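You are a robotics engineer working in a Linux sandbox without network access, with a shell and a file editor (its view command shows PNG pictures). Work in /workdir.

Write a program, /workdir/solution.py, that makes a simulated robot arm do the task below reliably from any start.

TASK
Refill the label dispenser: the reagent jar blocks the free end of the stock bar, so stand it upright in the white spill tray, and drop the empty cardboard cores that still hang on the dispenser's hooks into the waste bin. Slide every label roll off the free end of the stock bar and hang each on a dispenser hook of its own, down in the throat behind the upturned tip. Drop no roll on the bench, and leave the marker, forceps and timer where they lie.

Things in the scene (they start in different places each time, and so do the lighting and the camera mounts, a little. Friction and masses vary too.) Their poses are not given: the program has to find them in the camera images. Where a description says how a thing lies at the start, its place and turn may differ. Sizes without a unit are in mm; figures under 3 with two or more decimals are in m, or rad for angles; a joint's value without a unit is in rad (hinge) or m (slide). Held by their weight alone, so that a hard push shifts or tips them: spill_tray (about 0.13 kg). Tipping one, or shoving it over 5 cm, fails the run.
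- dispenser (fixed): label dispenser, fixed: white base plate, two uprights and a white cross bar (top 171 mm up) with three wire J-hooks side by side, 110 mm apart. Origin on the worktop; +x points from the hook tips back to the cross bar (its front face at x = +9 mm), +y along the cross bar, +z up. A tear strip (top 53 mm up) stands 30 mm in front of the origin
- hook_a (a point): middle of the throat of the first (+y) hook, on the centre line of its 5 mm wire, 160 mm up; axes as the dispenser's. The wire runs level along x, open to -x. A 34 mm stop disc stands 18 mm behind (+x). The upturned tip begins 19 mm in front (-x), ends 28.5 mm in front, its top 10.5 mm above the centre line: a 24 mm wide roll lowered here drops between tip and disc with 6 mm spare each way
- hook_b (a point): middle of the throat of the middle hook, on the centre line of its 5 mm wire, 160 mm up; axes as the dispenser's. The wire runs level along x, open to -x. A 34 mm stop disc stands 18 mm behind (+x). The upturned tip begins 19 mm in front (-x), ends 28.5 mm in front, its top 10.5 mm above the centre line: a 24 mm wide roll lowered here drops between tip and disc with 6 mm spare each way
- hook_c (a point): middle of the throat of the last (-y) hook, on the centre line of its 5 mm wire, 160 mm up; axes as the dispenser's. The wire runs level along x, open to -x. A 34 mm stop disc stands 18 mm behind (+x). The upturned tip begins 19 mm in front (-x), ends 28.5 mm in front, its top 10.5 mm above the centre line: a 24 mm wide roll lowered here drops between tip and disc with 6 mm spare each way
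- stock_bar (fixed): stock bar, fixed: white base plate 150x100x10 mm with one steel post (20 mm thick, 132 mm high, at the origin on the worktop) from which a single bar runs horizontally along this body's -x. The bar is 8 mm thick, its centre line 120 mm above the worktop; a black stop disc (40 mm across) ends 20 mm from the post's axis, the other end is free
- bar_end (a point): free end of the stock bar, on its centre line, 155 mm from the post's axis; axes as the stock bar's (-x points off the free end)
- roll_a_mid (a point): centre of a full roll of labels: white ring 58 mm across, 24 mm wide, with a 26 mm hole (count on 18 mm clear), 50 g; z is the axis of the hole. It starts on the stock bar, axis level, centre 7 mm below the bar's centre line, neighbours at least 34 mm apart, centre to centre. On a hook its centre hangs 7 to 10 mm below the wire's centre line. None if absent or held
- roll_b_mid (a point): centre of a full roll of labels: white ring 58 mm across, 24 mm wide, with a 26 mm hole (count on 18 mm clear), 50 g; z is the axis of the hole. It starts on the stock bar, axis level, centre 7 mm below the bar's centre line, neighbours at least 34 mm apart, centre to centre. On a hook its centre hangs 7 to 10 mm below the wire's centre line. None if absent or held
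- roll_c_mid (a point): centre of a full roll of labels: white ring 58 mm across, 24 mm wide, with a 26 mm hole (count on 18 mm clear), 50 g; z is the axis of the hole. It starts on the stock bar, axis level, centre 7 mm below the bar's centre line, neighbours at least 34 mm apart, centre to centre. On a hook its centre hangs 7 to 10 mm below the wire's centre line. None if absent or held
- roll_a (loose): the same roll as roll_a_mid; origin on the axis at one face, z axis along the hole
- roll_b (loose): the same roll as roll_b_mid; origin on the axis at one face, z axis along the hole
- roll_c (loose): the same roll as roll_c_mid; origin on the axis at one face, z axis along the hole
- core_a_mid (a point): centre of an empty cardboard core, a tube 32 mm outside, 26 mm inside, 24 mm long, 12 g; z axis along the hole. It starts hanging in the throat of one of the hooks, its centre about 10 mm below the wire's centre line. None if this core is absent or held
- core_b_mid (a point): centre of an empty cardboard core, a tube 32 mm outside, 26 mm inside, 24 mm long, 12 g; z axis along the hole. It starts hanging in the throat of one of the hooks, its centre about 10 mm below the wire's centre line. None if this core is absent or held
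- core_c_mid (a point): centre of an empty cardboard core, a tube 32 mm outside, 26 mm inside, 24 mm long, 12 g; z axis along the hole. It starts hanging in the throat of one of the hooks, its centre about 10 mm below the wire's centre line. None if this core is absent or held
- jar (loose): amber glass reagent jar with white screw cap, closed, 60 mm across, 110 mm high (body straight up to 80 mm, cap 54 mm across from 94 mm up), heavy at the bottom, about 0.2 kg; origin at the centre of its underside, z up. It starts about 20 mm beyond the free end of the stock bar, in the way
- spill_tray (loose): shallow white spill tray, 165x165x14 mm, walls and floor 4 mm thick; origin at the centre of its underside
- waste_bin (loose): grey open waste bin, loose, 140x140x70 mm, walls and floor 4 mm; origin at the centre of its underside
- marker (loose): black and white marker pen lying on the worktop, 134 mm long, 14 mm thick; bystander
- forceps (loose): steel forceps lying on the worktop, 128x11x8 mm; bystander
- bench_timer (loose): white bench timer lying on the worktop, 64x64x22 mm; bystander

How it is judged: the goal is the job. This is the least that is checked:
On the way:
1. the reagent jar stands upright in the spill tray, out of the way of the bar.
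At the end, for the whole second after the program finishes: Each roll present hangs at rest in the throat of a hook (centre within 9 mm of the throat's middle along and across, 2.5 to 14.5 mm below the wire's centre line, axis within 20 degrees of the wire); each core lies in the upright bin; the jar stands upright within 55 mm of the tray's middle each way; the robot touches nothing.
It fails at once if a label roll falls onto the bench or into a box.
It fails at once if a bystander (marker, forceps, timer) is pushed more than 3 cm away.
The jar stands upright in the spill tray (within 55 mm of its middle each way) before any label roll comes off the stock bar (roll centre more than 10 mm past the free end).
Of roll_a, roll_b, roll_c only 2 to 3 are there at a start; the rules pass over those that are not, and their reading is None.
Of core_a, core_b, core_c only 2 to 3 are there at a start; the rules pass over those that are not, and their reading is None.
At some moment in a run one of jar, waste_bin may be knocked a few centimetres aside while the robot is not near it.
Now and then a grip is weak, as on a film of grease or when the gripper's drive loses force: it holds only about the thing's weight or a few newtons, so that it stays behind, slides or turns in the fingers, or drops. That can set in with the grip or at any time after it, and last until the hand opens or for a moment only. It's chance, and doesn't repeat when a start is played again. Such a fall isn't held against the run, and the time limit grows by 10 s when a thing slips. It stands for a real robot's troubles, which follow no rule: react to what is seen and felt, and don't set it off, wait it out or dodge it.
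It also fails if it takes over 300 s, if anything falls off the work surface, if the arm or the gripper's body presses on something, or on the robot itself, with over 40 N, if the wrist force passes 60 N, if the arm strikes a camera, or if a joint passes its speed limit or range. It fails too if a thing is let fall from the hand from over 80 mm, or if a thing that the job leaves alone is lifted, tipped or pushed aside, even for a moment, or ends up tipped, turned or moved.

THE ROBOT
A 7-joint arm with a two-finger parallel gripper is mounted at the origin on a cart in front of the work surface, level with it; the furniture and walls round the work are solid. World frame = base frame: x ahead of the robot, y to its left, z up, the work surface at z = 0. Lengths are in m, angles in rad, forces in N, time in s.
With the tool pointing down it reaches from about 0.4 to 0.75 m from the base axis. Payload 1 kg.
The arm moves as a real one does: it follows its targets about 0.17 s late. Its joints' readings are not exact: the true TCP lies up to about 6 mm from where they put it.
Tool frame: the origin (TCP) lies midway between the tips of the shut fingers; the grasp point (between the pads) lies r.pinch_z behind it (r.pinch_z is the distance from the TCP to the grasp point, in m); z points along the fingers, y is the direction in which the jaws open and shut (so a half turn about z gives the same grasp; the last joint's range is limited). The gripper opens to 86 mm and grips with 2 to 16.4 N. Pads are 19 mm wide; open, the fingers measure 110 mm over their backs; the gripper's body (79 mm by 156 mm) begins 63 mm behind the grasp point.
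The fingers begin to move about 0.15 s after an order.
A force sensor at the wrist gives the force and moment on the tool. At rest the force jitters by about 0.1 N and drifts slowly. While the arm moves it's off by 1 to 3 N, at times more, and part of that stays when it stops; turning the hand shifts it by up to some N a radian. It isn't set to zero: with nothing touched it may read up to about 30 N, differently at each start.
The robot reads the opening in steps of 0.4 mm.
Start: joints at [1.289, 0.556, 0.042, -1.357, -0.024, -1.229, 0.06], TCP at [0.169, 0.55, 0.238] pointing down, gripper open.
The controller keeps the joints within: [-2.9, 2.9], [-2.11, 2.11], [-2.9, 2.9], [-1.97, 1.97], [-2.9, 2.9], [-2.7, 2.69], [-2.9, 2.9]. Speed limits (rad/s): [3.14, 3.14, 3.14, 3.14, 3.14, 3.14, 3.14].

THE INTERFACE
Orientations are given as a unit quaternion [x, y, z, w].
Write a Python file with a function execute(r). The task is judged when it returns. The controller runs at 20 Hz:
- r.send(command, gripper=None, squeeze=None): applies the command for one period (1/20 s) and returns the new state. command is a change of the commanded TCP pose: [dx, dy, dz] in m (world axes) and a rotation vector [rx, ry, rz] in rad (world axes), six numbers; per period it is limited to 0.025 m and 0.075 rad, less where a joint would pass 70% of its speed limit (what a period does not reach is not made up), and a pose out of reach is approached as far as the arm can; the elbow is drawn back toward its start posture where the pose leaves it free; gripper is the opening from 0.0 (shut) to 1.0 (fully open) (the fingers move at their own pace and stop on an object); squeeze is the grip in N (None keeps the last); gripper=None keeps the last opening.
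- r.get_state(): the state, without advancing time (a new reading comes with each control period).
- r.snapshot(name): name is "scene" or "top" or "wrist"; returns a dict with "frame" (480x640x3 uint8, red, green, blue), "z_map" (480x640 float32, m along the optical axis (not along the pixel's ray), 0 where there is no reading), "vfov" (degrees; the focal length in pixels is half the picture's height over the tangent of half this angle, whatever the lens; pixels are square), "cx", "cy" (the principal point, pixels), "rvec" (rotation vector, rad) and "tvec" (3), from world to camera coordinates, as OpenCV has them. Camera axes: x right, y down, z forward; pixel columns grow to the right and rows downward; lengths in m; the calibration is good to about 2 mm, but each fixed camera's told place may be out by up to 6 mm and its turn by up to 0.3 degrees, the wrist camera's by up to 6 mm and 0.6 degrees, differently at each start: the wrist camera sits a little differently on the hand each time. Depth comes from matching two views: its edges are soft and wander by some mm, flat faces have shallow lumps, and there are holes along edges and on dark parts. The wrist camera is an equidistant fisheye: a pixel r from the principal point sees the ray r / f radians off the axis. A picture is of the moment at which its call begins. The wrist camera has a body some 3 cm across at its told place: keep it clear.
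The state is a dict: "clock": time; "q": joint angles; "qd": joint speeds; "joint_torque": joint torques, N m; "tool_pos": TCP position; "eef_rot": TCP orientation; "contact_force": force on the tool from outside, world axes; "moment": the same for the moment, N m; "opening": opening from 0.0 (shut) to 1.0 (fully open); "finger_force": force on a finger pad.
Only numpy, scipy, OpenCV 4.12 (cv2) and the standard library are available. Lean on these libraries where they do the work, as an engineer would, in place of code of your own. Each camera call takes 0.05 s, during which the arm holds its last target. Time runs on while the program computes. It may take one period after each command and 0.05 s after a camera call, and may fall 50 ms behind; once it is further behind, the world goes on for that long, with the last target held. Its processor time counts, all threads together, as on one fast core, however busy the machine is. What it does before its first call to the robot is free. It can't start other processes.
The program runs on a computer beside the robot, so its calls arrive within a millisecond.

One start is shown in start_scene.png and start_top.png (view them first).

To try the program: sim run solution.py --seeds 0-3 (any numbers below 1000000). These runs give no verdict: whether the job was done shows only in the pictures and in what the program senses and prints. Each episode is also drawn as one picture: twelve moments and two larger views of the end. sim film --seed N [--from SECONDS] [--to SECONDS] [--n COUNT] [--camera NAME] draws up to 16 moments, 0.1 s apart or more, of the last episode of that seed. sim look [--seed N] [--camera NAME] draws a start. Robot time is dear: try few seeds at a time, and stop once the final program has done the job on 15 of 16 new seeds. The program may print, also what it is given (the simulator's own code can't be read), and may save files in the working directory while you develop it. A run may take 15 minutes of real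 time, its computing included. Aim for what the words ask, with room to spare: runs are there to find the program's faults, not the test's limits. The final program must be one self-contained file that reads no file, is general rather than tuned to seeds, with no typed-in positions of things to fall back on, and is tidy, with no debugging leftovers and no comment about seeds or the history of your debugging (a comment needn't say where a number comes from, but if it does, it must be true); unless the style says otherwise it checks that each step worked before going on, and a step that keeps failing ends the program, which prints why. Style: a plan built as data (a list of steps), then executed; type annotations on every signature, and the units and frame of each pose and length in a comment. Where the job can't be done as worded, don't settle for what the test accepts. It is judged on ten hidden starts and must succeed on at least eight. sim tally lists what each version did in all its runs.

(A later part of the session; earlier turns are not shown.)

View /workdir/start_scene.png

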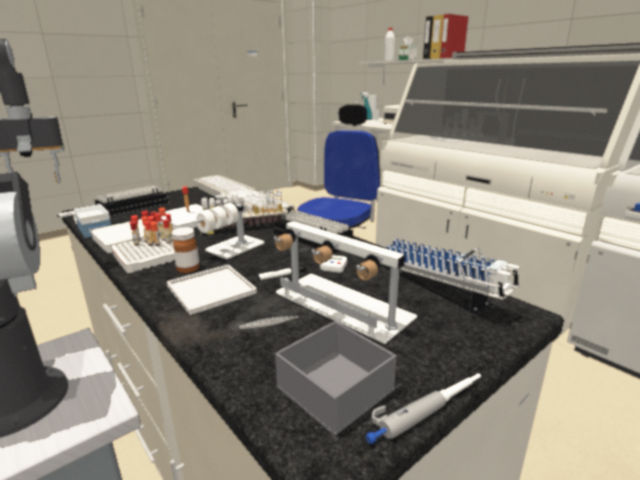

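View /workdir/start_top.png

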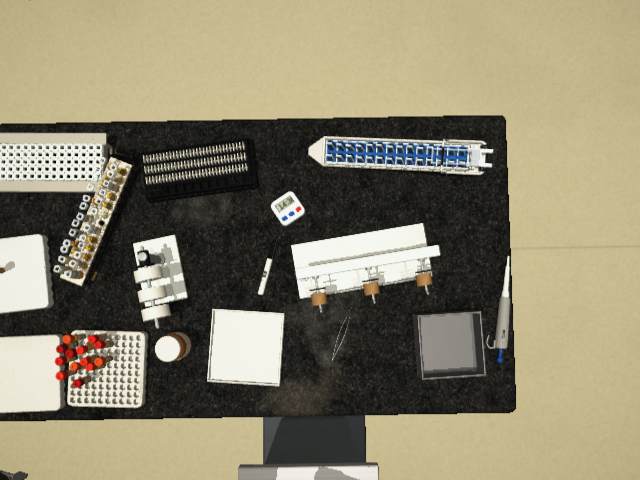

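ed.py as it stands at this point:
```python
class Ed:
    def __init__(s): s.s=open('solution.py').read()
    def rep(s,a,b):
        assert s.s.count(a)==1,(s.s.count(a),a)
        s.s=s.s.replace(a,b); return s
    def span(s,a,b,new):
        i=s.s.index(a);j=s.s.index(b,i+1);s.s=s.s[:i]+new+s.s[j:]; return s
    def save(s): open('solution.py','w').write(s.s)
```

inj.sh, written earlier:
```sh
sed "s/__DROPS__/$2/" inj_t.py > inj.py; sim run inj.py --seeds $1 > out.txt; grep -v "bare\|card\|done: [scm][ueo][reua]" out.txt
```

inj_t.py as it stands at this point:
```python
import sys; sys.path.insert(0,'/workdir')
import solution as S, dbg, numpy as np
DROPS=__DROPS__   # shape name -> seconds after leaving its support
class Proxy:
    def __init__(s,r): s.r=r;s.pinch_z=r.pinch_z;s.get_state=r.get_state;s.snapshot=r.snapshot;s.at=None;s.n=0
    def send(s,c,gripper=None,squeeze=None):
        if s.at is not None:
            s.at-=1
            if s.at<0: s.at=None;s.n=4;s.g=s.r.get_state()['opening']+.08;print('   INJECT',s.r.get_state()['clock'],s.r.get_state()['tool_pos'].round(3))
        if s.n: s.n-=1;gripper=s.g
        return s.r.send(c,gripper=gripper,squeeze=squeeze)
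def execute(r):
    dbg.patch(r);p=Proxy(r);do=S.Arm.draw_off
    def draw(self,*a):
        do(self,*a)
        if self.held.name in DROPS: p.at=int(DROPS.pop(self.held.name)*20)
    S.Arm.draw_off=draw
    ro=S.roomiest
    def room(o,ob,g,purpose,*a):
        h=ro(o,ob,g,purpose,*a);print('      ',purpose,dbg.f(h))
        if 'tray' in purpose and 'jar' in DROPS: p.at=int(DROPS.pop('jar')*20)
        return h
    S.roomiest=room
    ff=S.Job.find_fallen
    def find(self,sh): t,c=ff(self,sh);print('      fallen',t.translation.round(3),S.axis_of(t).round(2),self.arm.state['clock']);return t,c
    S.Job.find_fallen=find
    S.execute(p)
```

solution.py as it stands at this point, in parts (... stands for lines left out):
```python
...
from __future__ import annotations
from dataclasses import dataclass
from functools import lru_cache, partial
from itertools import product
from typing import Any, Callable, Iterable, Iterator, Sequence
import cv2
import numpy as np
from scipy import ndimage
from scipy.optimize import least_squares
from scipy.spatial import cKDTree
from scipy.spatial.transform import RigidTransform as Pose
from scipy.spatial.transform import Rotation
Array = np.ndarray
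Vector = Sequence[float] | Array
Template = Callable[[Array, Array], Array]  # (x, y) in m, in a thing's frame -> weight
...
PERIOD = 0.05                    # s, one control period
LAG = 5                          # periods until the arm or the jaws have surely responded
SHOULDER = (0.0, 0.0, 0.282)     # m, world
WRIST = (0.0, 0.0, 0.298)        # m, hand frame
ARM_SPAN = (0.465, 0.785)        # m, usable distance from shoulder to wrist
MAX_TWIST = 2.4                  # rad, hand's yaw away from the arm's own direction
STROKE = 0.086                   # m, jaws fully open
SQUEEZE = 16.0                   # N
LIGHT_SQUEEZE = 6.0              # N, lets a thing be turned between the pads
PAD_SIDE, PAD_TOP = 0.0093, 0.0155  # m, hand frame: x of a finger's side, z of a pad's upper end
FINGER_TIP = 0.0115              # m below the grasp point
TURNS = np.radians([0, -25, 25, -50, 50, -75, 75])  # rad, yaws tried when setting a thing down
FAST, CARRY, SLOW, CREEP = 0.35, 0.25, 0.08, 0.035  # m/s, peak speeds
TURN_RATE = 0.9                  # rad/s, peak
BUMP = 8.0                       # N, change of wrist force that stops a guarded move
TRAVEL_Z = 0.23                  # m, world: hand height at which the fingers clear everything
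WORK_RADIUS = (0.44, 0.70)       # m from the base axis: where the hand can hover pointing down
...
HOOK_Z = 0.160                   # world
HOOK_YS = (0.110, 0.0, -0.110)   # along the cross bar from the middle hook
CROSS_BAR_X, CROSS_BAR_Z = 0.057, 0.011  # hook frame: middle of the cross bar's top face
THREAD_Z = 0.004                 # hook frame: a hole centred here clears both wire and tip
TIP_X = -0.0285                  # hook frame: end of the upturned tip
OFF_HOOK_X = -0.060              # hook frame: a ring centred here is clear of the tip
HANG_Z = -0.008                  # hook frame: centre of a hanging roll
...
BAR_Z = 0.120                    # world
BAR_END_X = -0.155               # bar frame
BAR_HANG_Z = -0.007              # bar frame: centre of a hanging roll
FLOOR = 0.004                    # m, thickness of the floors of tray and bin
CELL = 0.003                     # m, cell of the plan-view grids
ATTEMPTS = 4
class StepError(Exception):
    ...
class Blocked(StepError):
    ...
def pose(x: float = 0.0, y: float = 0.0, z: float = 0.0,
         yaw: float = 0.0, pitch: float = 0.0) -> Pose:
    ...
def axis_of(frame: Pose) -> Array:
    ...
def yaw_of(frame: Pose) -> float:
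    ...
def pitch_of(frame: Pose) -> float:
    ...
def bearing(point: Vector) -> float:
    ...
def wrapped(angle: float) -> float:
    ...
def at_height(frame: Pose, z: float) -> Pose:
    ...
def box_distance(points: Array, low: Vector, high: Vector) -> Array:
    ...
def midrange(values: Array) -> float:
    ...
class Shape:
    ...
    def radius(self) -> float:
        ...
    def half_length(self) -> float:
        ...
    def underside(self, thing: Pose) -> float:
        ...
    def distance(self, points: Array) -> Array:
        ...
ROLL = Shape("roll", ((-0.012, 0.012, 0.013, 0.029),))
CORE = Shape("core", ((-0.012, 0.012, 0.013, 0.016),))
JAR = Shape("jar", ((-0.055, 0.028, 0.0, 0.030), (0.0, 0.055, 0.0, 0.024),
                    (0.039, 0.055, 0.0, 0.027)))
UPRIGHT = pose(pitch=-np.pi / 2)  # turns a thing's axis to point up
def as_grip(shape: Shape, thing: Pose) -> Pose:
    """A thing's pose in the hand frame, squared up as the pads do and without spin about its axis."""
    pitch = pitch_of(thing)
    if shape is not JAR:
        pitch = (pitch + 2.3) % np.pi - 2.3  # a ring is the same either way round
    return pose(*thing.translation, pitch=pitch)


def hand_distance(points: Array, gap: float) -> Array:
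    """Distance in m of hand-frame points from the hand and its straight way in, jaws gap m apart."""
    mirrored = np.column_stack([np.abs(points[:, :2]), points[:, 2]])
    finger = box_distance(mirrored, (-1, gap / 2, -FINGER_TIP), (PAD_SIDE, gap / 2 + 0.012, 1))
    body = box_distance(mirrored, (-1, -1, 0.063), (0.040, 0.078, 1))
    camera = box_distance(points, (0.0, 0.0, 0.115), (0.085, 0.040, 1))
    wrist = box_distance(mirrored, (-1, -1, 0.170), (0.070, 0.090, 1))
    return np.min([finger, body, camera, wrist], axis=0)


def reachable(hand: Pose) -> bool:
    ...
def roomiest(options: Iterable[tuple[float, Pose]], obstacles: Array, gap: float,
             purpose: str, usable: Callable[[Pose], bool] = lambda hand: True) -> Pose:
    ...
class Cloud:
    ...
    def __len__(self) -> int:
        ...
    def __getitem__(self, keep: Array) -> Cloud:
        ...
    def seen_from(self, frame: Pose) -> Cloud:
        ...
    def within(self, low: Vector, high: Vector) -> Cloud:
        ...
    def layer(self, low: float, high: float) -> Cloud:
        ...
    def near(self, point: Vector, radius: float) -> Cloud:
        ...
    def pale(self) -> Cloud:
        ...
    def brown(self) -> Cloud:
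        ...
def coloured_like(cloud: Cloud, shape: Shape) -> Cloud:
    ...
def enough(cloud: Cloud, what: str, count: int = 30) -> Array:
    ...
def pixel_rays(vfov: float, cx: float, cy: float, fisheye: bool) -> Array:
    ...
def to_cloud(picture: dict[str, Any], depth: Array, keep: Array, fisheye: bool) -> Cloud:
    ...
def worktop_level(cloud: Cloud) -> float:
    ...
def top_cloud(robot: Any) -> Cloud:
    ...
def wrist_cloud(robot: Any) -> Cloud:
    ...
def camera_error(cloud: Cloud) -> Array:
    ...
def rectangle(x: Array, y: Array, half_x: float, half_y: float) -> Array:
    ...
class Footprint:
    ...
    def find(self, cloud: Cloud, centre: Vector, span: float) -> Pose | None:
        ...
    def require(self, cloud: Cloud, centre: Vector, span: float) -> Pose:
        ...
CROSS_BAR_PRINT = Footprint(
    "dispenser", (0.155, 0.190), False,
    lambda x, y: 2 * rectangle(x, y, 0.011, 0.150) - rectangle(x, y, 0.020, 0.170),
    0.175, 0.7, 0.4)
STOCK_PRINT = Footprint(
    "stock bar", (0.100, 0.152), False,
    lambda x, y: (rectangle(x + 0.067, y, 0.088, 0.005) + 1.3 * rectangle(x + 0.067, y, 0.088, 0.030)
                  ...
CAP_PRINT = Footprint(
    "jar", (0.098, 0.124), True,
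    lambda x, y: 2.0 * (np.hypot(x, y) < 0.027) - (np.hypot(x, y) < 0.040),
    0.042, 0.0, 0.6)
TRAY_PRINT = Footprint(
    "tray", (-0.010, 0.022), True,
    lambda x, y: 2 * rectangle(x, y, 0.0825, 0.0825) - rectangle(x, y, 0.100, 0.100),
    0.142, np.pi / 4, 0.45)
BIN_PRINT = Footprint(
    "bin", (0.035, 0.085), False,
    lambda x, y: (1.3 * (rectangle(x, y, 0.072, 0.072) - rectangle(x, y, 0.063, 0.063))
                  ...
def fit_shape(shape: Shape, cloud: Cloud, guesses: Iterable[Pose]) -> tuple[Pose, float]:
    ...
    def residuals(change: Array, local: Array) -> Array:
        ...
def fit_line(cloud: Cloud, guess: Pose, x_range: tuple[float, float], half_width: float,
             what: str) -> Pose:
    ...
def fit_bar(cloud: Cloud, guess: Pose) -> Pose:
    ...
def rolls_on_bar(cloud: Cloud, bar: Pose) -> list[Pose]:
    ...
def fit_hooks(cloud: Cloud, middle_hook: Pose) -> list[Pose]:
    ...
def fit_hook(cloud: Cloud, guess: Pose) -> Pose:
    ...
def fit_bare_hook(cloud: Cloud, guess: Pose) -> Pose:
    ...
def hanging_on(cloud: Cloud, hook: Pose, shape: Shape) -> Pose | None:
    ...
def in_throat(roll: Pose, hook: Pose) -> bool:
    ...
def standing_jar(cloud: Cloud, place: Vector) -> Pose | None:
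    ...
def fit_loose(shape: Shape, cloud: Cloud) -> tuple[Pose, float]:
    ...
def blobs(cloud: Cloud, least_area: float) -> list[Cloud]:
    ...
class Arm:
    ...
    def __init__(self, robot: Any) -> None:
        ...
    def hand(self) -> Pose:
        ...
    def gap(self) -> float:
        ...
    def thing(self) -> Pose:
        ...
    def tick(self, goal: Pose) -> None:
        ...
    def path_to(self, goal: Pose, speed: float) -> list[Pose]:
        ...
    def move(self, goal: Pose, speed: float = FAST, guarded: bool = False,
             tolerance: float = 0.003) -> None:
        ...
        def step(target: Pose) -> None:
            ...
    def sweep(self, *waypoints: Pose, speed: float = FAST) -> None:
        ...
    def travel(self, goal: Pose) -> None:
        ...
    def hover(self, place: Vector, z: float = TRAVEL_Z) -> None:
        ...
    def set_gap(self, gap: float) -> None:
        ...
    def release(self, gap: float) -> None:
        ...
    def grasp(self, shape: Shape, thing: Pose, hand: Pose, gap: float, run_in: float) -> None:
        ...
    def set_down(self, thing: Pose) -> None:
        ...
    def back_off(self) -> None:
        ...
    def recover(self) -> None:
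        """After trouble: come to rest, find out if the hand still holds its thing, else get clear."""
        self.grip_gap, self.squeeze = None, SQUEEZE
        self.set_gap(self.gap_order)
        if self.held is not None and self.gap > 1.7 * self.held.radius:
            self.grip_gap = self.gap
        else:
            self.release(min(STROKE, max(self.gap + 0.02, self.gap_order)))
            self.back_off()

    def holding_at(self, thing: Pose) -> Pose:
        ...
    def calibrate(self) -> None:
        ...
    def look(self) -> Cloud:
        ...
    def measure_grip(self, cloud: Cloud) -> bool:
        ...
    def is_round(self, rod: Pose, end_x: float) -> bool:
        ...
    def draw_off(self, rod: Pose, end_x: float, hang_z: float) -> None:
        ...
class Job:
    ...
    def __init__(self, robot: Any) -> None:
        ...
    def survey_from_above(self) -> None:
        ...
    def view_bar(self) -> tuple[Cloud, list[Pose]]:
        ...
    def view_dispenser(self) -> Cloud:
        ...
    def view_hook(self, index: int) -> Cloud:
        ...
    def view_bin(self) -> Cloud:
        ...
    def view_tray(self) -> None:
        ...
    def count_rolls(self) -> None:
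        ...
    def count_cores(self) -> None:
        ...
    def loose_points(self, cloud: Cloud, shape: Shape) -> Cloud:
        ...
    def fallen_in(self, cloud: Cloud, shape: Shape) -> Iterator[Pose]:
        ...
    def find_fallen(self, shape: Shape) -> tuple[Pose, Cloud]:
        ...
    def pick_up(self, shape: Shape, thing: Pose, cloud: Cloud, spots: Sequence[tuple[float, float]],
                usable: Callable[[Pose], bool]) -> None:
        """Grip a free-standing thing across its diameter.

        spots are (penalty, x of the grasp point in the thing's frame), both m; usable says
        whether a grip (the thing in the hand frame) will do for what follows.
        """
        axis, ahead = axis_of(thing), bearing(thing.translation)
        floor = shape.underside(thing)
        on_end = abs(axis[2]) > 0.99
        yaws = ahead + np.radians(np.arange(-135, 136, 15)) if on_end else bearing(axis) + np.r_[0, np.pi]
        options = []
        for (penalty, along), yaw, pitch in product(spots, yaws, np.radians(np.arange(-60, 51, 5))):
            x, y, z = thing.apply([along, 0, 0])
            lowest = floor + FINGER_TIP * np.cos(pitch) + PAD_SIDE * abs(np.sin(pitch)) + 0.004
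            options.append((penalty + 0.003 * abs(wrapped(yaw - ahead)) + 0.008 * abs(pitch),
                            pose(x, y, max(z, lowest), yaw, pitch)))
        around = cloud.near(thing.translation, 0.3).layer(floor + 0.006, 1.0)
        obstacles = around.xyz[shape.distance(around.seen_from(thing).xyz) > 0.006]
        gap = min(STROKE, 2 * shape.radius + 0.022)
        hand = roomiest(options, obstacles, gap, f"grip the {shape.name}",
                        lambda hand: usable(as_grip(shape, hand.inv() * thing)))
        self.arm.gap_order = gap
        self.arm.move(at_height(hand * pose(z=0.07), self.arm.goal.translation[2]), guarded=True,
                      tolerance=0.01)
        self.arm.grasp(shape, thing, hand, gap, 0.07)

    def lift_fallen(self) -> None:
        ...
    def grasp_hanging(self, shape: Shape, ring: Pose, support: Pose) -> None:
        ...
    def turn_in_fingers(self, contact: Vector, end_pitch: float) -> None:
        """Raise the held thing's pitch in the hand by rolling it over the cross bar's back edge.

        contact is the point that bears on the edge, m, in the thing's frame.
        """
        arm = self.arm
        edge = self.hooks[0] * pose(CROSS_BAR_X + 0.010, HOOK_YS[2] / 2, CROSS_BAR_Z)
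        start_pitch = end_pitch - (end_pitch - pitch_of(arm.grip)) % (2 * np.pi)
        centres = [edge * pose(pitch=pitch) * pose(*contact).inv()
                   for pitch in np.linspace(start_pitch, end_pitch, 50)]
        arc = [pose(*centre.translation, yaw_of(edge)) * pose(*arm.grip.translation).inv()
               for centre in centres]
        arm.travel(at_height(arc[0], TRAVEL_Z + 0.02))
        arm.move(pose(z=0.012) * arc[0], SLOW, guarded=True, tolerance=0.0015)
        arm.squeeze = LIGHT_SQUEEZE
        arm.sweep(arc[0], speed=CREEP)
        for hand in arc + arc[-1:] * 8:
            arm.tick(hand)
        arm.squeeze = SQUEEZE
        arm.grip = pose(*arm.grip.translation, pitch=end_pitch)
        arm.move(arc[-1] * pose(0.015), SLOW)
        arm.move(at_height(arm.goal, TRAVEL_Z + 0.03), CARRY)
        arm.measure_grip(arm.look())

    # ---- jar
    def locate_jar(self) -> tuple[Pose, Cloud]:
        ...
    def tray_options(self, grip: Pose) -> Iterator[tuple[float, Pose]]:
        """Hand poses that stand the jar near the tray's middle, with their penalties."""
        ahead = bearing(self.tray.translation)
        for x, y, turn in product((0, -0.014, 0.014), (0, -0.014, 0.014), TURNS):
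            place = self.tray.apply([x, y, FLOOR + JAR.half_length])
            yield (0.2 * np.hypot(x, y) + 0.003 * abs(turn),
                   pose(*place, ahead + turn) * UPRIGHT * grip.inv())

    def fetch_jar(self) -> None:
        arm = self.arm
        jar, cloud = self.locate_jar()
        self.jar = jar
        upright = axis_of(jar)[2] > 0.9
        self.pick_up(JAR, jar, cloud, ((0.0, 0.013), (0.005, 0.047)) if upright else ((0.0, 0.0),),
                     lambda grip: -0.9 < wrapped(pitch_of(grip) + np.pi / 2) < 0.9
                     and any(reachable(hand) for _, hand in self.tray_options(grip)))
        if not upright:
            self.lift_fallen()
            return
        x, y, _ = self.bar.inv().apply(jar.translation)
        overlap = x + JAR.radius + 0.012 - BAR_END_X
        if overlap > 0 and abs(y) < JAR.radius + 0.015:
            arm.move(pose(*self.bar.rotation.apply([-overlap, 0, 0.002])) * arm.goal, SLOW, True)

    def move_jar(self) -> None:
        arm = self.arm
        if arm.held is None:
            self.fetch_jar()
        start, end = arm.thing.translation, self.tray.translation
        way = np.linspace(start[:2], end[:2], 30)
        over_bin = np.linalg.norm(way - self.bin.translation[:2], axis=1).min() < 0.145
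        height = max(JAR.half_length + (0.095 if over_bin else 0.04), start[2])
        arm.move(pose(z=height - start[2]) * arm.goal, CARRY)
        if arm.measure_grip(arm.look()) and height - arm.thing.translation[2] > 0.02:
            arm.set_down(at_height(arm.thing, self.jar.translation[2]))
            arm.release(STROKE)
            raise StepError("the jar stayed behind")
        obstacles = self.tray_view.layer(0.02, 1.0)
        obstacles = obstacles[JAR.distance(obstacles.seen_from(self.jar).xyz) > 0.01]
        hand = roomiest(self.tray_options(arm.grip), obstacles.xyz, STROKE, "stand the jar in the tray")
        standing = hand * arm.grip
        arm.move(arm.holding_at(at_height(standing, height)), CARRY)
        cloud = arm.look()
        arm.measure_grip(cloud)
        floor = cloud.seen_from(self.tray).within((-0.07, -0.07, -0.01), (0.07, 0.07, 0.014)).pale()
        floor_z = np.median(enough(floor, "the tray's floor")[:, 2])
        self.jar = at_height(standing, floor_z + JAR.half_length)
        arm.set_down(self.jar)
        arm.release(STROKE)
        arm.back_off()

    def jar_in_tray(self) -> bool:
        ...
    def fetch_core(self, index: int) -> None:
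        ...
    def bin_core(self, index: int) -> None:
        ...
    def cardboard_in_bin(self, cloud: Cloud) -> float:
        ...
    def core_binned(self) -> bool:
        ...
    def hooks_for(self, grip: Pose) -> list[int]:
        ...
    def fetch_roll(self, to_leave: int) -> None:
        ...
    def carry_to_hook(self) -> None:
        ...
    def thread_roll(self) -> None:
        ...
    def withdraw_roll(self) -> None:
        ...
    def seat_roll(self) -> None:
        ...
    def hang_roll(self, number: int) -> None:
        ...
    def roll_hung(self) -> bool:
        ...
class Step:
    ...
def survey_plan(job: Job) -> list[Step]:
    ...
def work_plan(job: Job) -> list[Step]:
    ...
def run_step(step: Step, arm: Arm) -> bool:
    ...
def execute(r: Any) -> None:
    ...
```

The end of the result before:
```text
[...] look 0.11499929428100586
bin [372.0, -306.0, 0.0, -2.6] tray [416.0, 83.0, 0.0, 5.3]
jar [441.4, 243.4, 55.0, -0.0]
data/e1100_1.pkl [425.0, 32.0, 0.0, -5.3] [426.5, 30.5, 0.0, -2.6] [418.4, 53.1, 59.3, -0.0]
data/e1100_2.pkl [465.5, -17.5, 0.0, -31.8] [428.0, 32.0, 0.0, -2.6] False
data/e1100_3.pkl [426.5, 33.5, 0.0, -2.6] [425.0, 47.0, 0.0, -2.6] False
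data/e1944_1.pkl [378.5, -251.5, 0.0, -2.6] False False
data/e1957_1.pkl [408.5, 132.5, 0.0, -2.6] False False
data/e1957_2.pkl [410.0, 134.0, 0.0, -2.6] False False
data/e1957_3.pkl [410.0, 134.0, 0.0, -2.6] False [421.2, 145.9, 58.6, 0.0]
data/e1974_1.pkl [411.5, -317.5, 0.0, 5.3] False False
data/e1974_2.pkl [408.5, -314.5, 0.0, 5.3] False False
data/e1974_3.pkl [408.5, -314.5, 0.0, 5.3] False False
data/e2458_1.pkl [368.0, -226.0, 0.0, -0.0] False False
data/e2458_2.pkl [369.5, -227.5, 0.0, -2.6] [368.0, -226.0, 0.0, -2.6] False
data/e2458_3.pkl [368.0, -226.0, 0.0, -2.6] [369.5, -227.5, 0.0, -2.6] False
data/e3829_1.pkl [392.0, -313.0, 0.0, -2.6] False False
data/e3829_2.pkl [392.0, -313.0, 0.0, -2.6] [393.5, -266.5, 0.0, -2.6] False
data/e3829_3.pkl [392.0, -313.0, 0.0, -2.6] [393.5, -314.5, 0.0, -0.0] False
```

```bash
cd /workdir; python3 - <<'E'
from ed import Ed
e=Ed()
e.rep("self.gap > 1.7 * self.held.radius","self.gap > 1.5 * self.held.radius")
e.rep('''self.arm.goal.translation[2]), guarded=True,
                      tolerance=0.01)''','''self.arm.goal.translation[2]), tolerance=0.01)''')
e.save()
s=open('inj_t.py').read()
s=s.replace("    ro=S.roomiest",'''    tr=S.Job.thread_roll
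    def thread(self):
        if 'thread' in DROPS: p.at=int(DROPS.pop('thread')*20)
        tr(self)
    S.Job.thread_roll=thread
    ro=S.roomiest''')
open('inj_t.py','w').write(s)
E
sh inj.sh 12,14,15 "dict(jar=1.75,core=0.05,thread=0.5)" | grep -v "grip roll\|grip core\|force"
```

```text
seed 12: ran (52.55 s, 2.75 s of it while the program computed)
  printed:
           grip the jar [401.0, 303.1, 102.2, 37.1, -0.0]
          t=17.5 grip jar [-0.3, 0.5, -47.1, -0.0, -90.7] gap 53.8 F 16.0 
           stand the jar in the tray [382.4, -227.5, 106.1, -31.6, 0.8]
       INJECT 19.3417 [0.393 0.064 0.186]
          dump /workdir/data/e2458_1.pkl
      19.8 s  trouble in 'stand the jar in the tray': the jar slipped in the fingers
          tray [369.5, -227.5, 0.0, -0.0, -0.0] jar [31.4, 530.9, 55.2] [ 0.002 -0.006  1.   ] False
          fallen [ 0.561 -0.04   0.031] [-0.99  0.14 -0.01] 31.9583
          dump /workdir/data/e2458_2.pkl
      32.0 s  trouble in 'stand the jar in the tray': no room or reach to grip the jar
          tray [368.0, -226.0, 0.0, -0.0, -0.0] jar [193.0, 186.5, 30.7] [-0.99   0.143 -0.007] False
          fallen [ 0.56  -0.039  0.031] [-0.99  0.14 -0.01] 41.5
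          dump /workdir/data/e2458_3.pkl
      41.5 s  trouble in 'stand the jar in the tray': no room or reach to grip the jar
          tray [369.5, -224.5, 0.0, -0.0, -0.0] jar [191.0, 185.2, 30.7] [-0.99   0.142 -0.009] False
          fallen [ 0.56  -0.039  0.031] [-0.99  0.14 -0.01] 51.025
      51.0 s  trouble in 'stand the jar in the tray': no room or reach to grip the jar
    Stopped: 'stand the jar in the tray' failed 4 times, for the reasons above.
seed 14: ran (69.43 s, 2.88 s of it while the program computed)
  printed:
           grip the jar [400.5, 234.8, 68.2, 15.4, 5.2]
          t=17.2 grip jar [2.8, 0.0, -12.4, -0.0, -95.9] gap 59.9 F 16.0 
           stand the jar in the tray [426.6, 79.7, 71.6, 10.6, 6.0]
          t=18.6 grip jar [3.2, -0.2, -15.5, -0.0, -95.8] gap 59.9 F 16.0 
       INJECT 19.0917 [0.424 0.079 0.078]
          dump /workdir/data/e1707_1.pkl
      19.7 s  trouble in 'stand the jar in the tray': the hand met resistance
          t=20.7 grip jar [1.5, -0.2, -23.5, -0.0, -96.5] gap 59.6 F 16.0 SLIP
           stand the jar in the tray [429.1, 80.4, 82.5, 10.6, 6.6]
          t=21.2 grip jar [1.5, -0.1, -23.6, -0.0, -96.5] gap 59.6 F 16.0 
          tray [429.5, 81.5, 0.0, -0.0, -0.0] jar [0.2, -0.5, 59.2] [-0.008 -0.011  1.   ] True
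      24.9 s  done: stand the jar in the tray
       INJECT 31.3833 [ 0.487 -0.101  0.15 ]
          dump /workdir/data/e1707_2.pkl
      31.8 s  trouble in 'bin the core from hook a': the core slipped in the fingers
          dump /workdir/data/e1707_3.pkl
      44.2 s  trouble in 'bin the core from hook a': cannot find the fallen core
      55.9 s  trouble in 'bin the core from hook a': cannot find the fallen core
      68.0 s  trouble in 'bin the core from hook a': cannot find the fallen core
    Stopped: 'bin the core from hook a' failed 4 times, for the reasons above.
seed 15: ran (22.62 s, 1.07 s of it while the program computed)
  printed:
           grip the jar [426.7, 287.3, 67.9, 4.0, 5.0]
          t=16.2 grip jar [2.9, -0.1, -13.4, -0.0, -95.0] gap 60.3 F 16.0 
           stand the jar in the tray [423.3, 97.7, 72.6, 13.0, 5.1]
          t=18.0 grip jar [2.9, 0.1, -13.4, -0.0, -95.0] gap 60.3 F 16.0 
       INJECT 18.075 [0.423 0.096 0.099]
          dump /workdir/data/e1078_1.pkl
      18.6 s  trouble in 'stand the jar in the tray': the hand met resistance
          t=19.6 grip jar [12.5, 1.3, -26.5, -0.0, -90.0] gap 57.7 F 15.6 SLIP
          dump /workdir/data/e1078_2.pkl
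      19.6 s  trouble in 'stand the jar in the tray': no room or reach to stand the jar in the tray
          t=20.5 grip jar [12.6, 1.6, -26.4, -0.0, -91.1] gap 57.7 F 15.6 
          dump /workdir/data/e1078_3.pkl
      20.5 s  trouble in 'stand the jar in the tray': no room or reach to stand the jar in the tray
          t=21.3 grip jar [12.9, 1.7, -26.4, -0.0, -91.8] gap 57.7 F 15.5 
      21.3 s  trouble in 'stand the jar in the tray': no room or reach to stand the jar in the tray
    Stopped: 'stand the jar in the tray' failed 4 times, for the reasons above.
seed 12 drawn, picture: /workdir/pics/film_36_12.png
seed 14 drawn, picture: /workdir/pics/film_36_14.png
seed 15 drawn, picture: /workdir/pics/film_36_15.png
3 run
```

View /workdir/pics/film_36_14.png

View /workdir/pics/film_36_12.png

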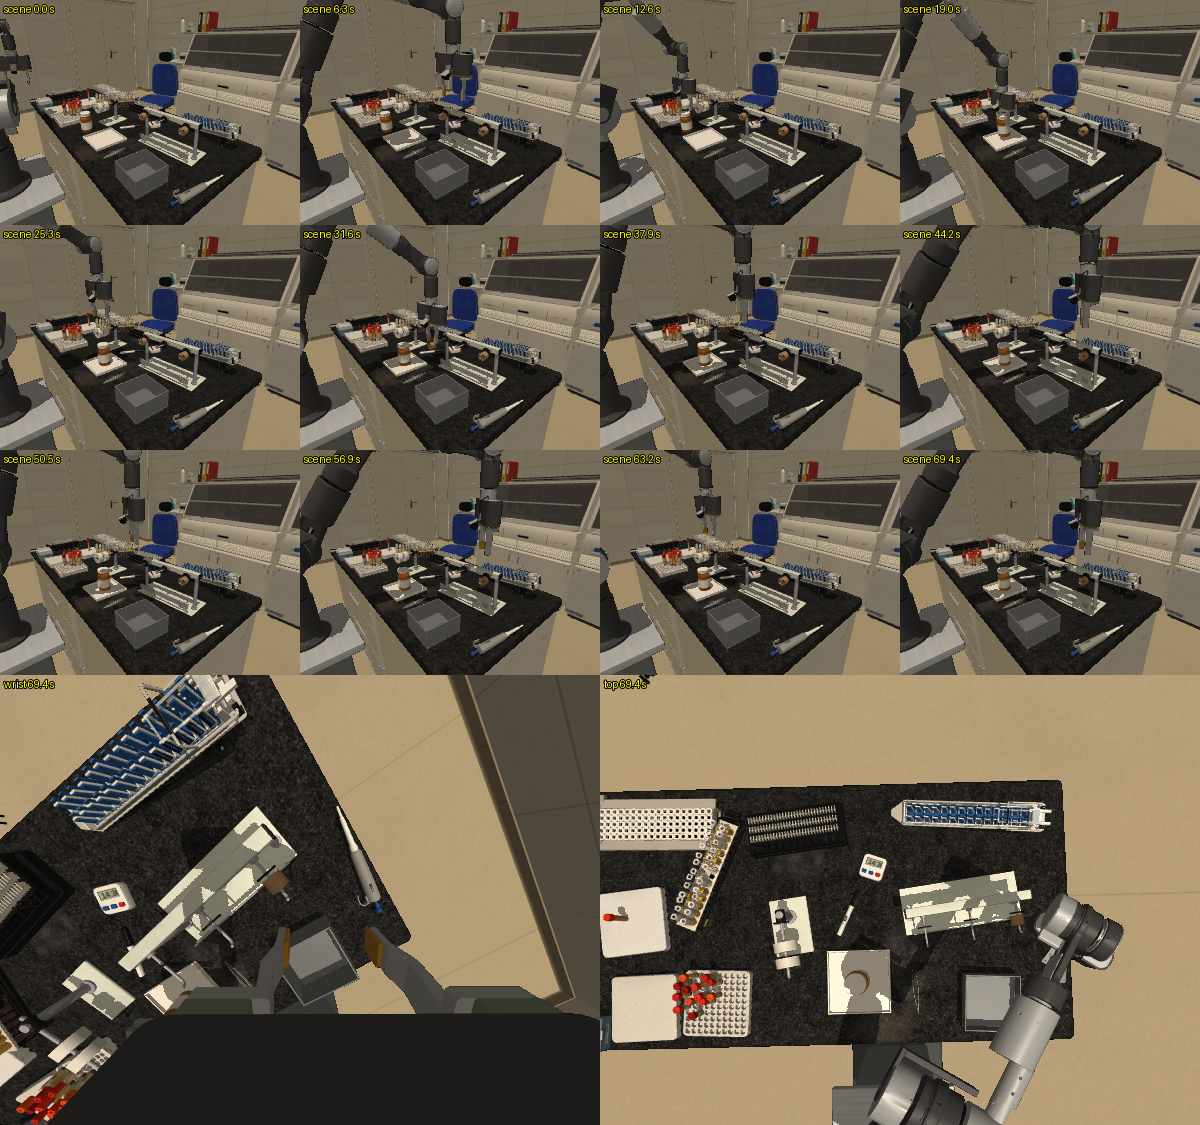

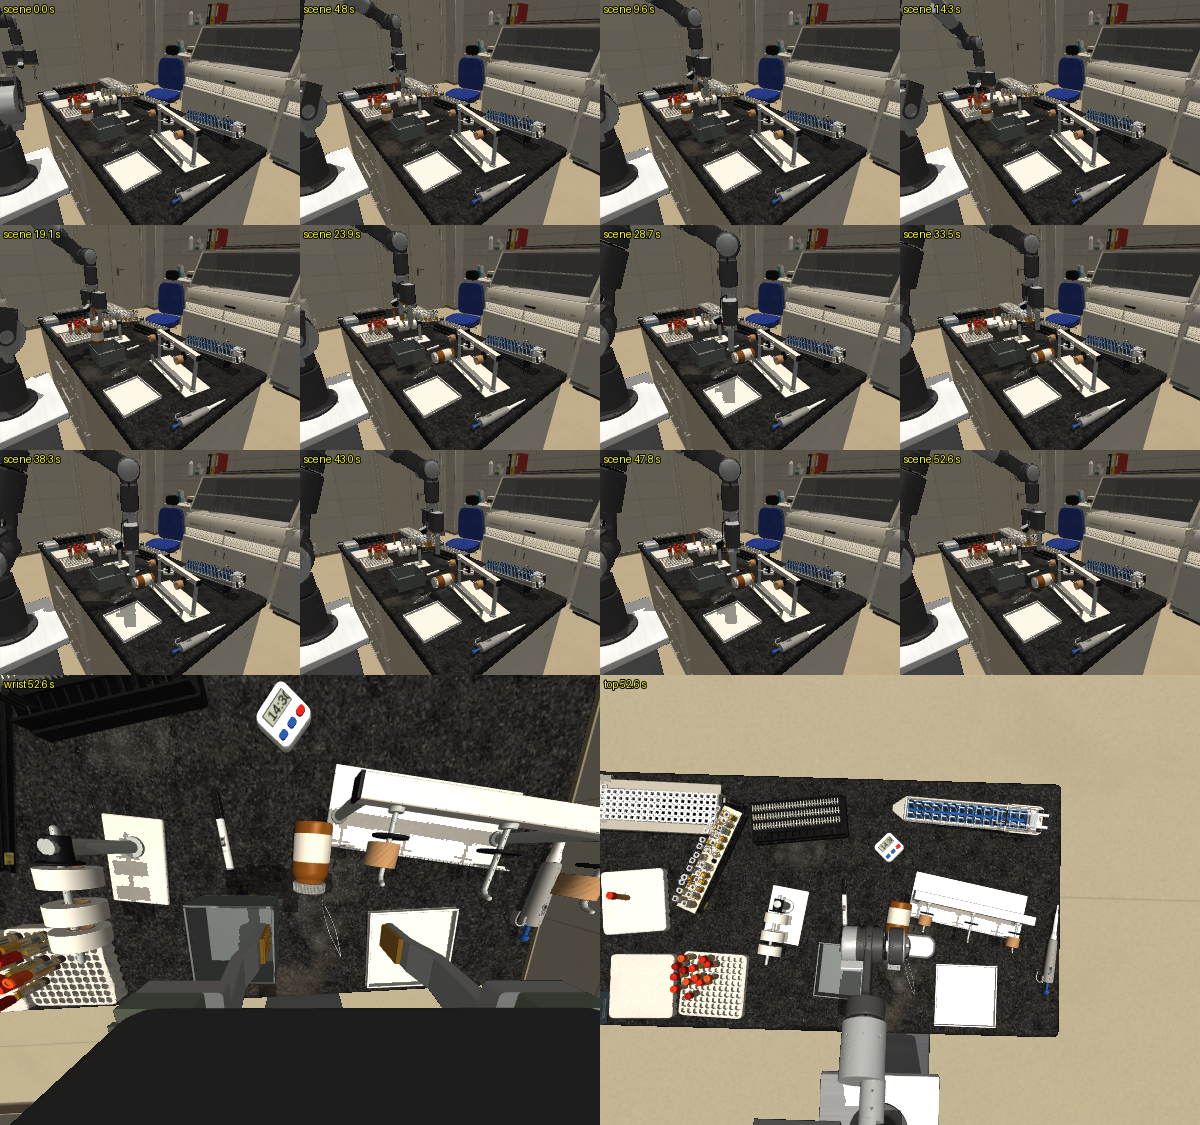

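```bash
cd /workdir; python3 - <<'E'
from ed import Ed
e=Ed()
e.rep("product((0, -0.014, 0.014), (0, -0.014, 0.014), TURNS)","product(offsets, offsets, TURNS)")
e.rep("        ahead = bearing(self.tray.translation)\n","        ahead, offsets = bearing(self.tray.translation), (0, -0.014, 0.014, -0.028, 0.028)\n")
e.span("    def fetch_jar(","    def move_jar(",'''    def can_stand_jar(self, grip: Pose) -> bool:
        return abs(lean_of(grip)) < 0.9 and any(reachable(hand) for _, hand in self.tray_options(grip))

    def fetch_jar(self) -> None:
        """Grip the jar, by its body if there is room, and bring it upright and free of the bar."""
        arm = self.arm
        self.jar, cloud = self.locate_jar()
        if axis_of(self.jar)[2] < 0.9:
            self.pick_up(JAR, self.jar, cloud, ((0.0, 0.006),),
                         lambda grip: -2.2 < lean_of(grip) < 0 or self.can_stand_jar(grip))
            self.lift_fallen()
            if not self.can_stand_jar(arm.grip):
                self.turn_in_fingers((0.022, 0, JAR.radius), -np.pi / 2)
            return
        self.pick_up(JAR, self.jar, cloud, ((0.0, 0.013), (0.007, 0.047)), self.can_stand_jar)
        x, y, _ = self.bar.inv().apply(self.jar.translation)
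        overlap = x + JAR.radius + 0.012 - BAR_END_X
        if overlap > 0 and abs(y) < JAR.radius + 0.015:
            away = self.bar.rotation.apply([-overlap, 0, 0.002])
            arm.move(pose(*away) * arm.goal, SLOW, guarded=True)

''')
e.rep("def hand_distance(",'''def lean_of(grip: Pose) -> float:
    """Angle in rad from the hand's z axis to the held thing's axis, positive towards the camera."""
    return wrapped(pitch_of(grip) + np.pi / 2)


def hand_distance(''')
e.rep("arm.move(at_height(arm.goal, TRAVEL_Z + 0.03), CARRY)","arm.move(at_height(arm.goal, TRAVEL_Z + 0.04), CARRY)")
e.rep('''        if arm.measure_grip(arm.look()) and height - arm.thing.translation[2] > 0.02:
''','''        arm.measure_grip(arm.look())
        if arm.thing.translation[2] < self.jar.translation[2] + 0.02:
''')
e.save()
E
sim film --seed 14 --from 31.3 --to 34.3 --n 12 --camera top; sh inj.sh 12 "dict(jar=1.75,thread=0.5)" | grep -v "grip core\|force"
```

```text
picture: /workdir/pics/part_1_14.png
seed 12: ran (128.49 s, 6.09 s of it while the program computed)
  printed:
           grip the jar [400.5, 303.4, 68.2, 22.2, -5.4]
          t=18.0 grip jar [-1.0, 0.4, -13.0, 0.0, -85.4] gap 59.9 F 16.0 
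           stand the jar in the tray [395.0, -241.1, 72.0, -106.6, -164.1]
       INJECT 19.85 [0.401 0.117 0.153]
          dump /workdir/data/e2458_1.pkl
      20.3 s  trouble in 'stand the jar in the tray': the jar slipped in the fingers
          tray [369.5, -227.5, 0.0, -2.6, 0.0] jar [6.4, 531.9, 55.2] [ 0.    -0.007  1.   ] False
           grip the jar [456.5, 91.9, 72.1, 11.4, -0.0]
          t=34.7 grip jar [-0.3, 0.3, -13.3, -0.0, -90.7] gap 59.9 F 16.0 
           stand the jar in the tray [383.1, -242.6, 72.3, -31.6, 0.8]
          t=37.5 grip jar [-0.2, -0.1, -13.3, -0.0, -90.6] gap 59.9 F 16.0 
          tray [368.0, -226.0, 0.0, -2.6, 0.0] jar [15.8, -14.3, 59.2] [-0.011 -0.006  1.   ] True
      41.9 s  done: stand the jar in the tray
           lower the core into the bin [454.9, 99.6, 56.0, 13.4, -0.0]
      54.4 s  done: bin the core from hook a
           lower the core into the bin [405.1, 103.4, 56.0, 13.2, 11.8]
      68.8 s  done: bin the core from hook c
          tray [369.5, -227.5, 0.0, -0.0, -0.0] jar [13.2, -13.4, 59.2] [-0.01  -0.004  1.   ] True
          t=77.6 grip roll [0.1, 0.1, 3.3, -0.0, 0.6] gap 57.7 F 16.0 
          t=79.4 grip roll [0.0, 0.0, 3.2, -0.0, 0.9] gap 57.7 F 16.0 
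          t=84.8 grip roll [0.0, 0.1, 3.2, -0.0, 0.7] gap 57.7 F 16.0 
       INJECT 85.3667 [ 0.461 -0.309  0.149]
          dump /workdir/data/e2458_2.pkl
      85.8 s  trouble in 'hang roll 1 of 3': the roll slipped in the fingers
          dump /workdir/data/e2458_3.pkl
     110.2 s  trouble in 'hang roll 1 of 3': cannot find the fallen roll
          fallen [ 0.491 -0.288  0.023] [-0.65 -0.    0.76] 118.7583
     118.8 s  trouble in 'hang roll 1 of 3': no room or reach to grip the roll
          fallen [ 0.497 -0.321  0.029] [ 0.65 -0.02 -0.76] 126.975
     127.0 s  trouble in 'hang roll 1 of 3': no room or reach to grip the roll
    Stopped: 'hang roll 1 of 3' failed 4 times, for the reasons above.
seed 12 drawn, picture: /workdir/pics/film_37_12.png
1 run
```

View /workdir/pics/part_1_14.png

View /workdir/pics/film_37_12.png

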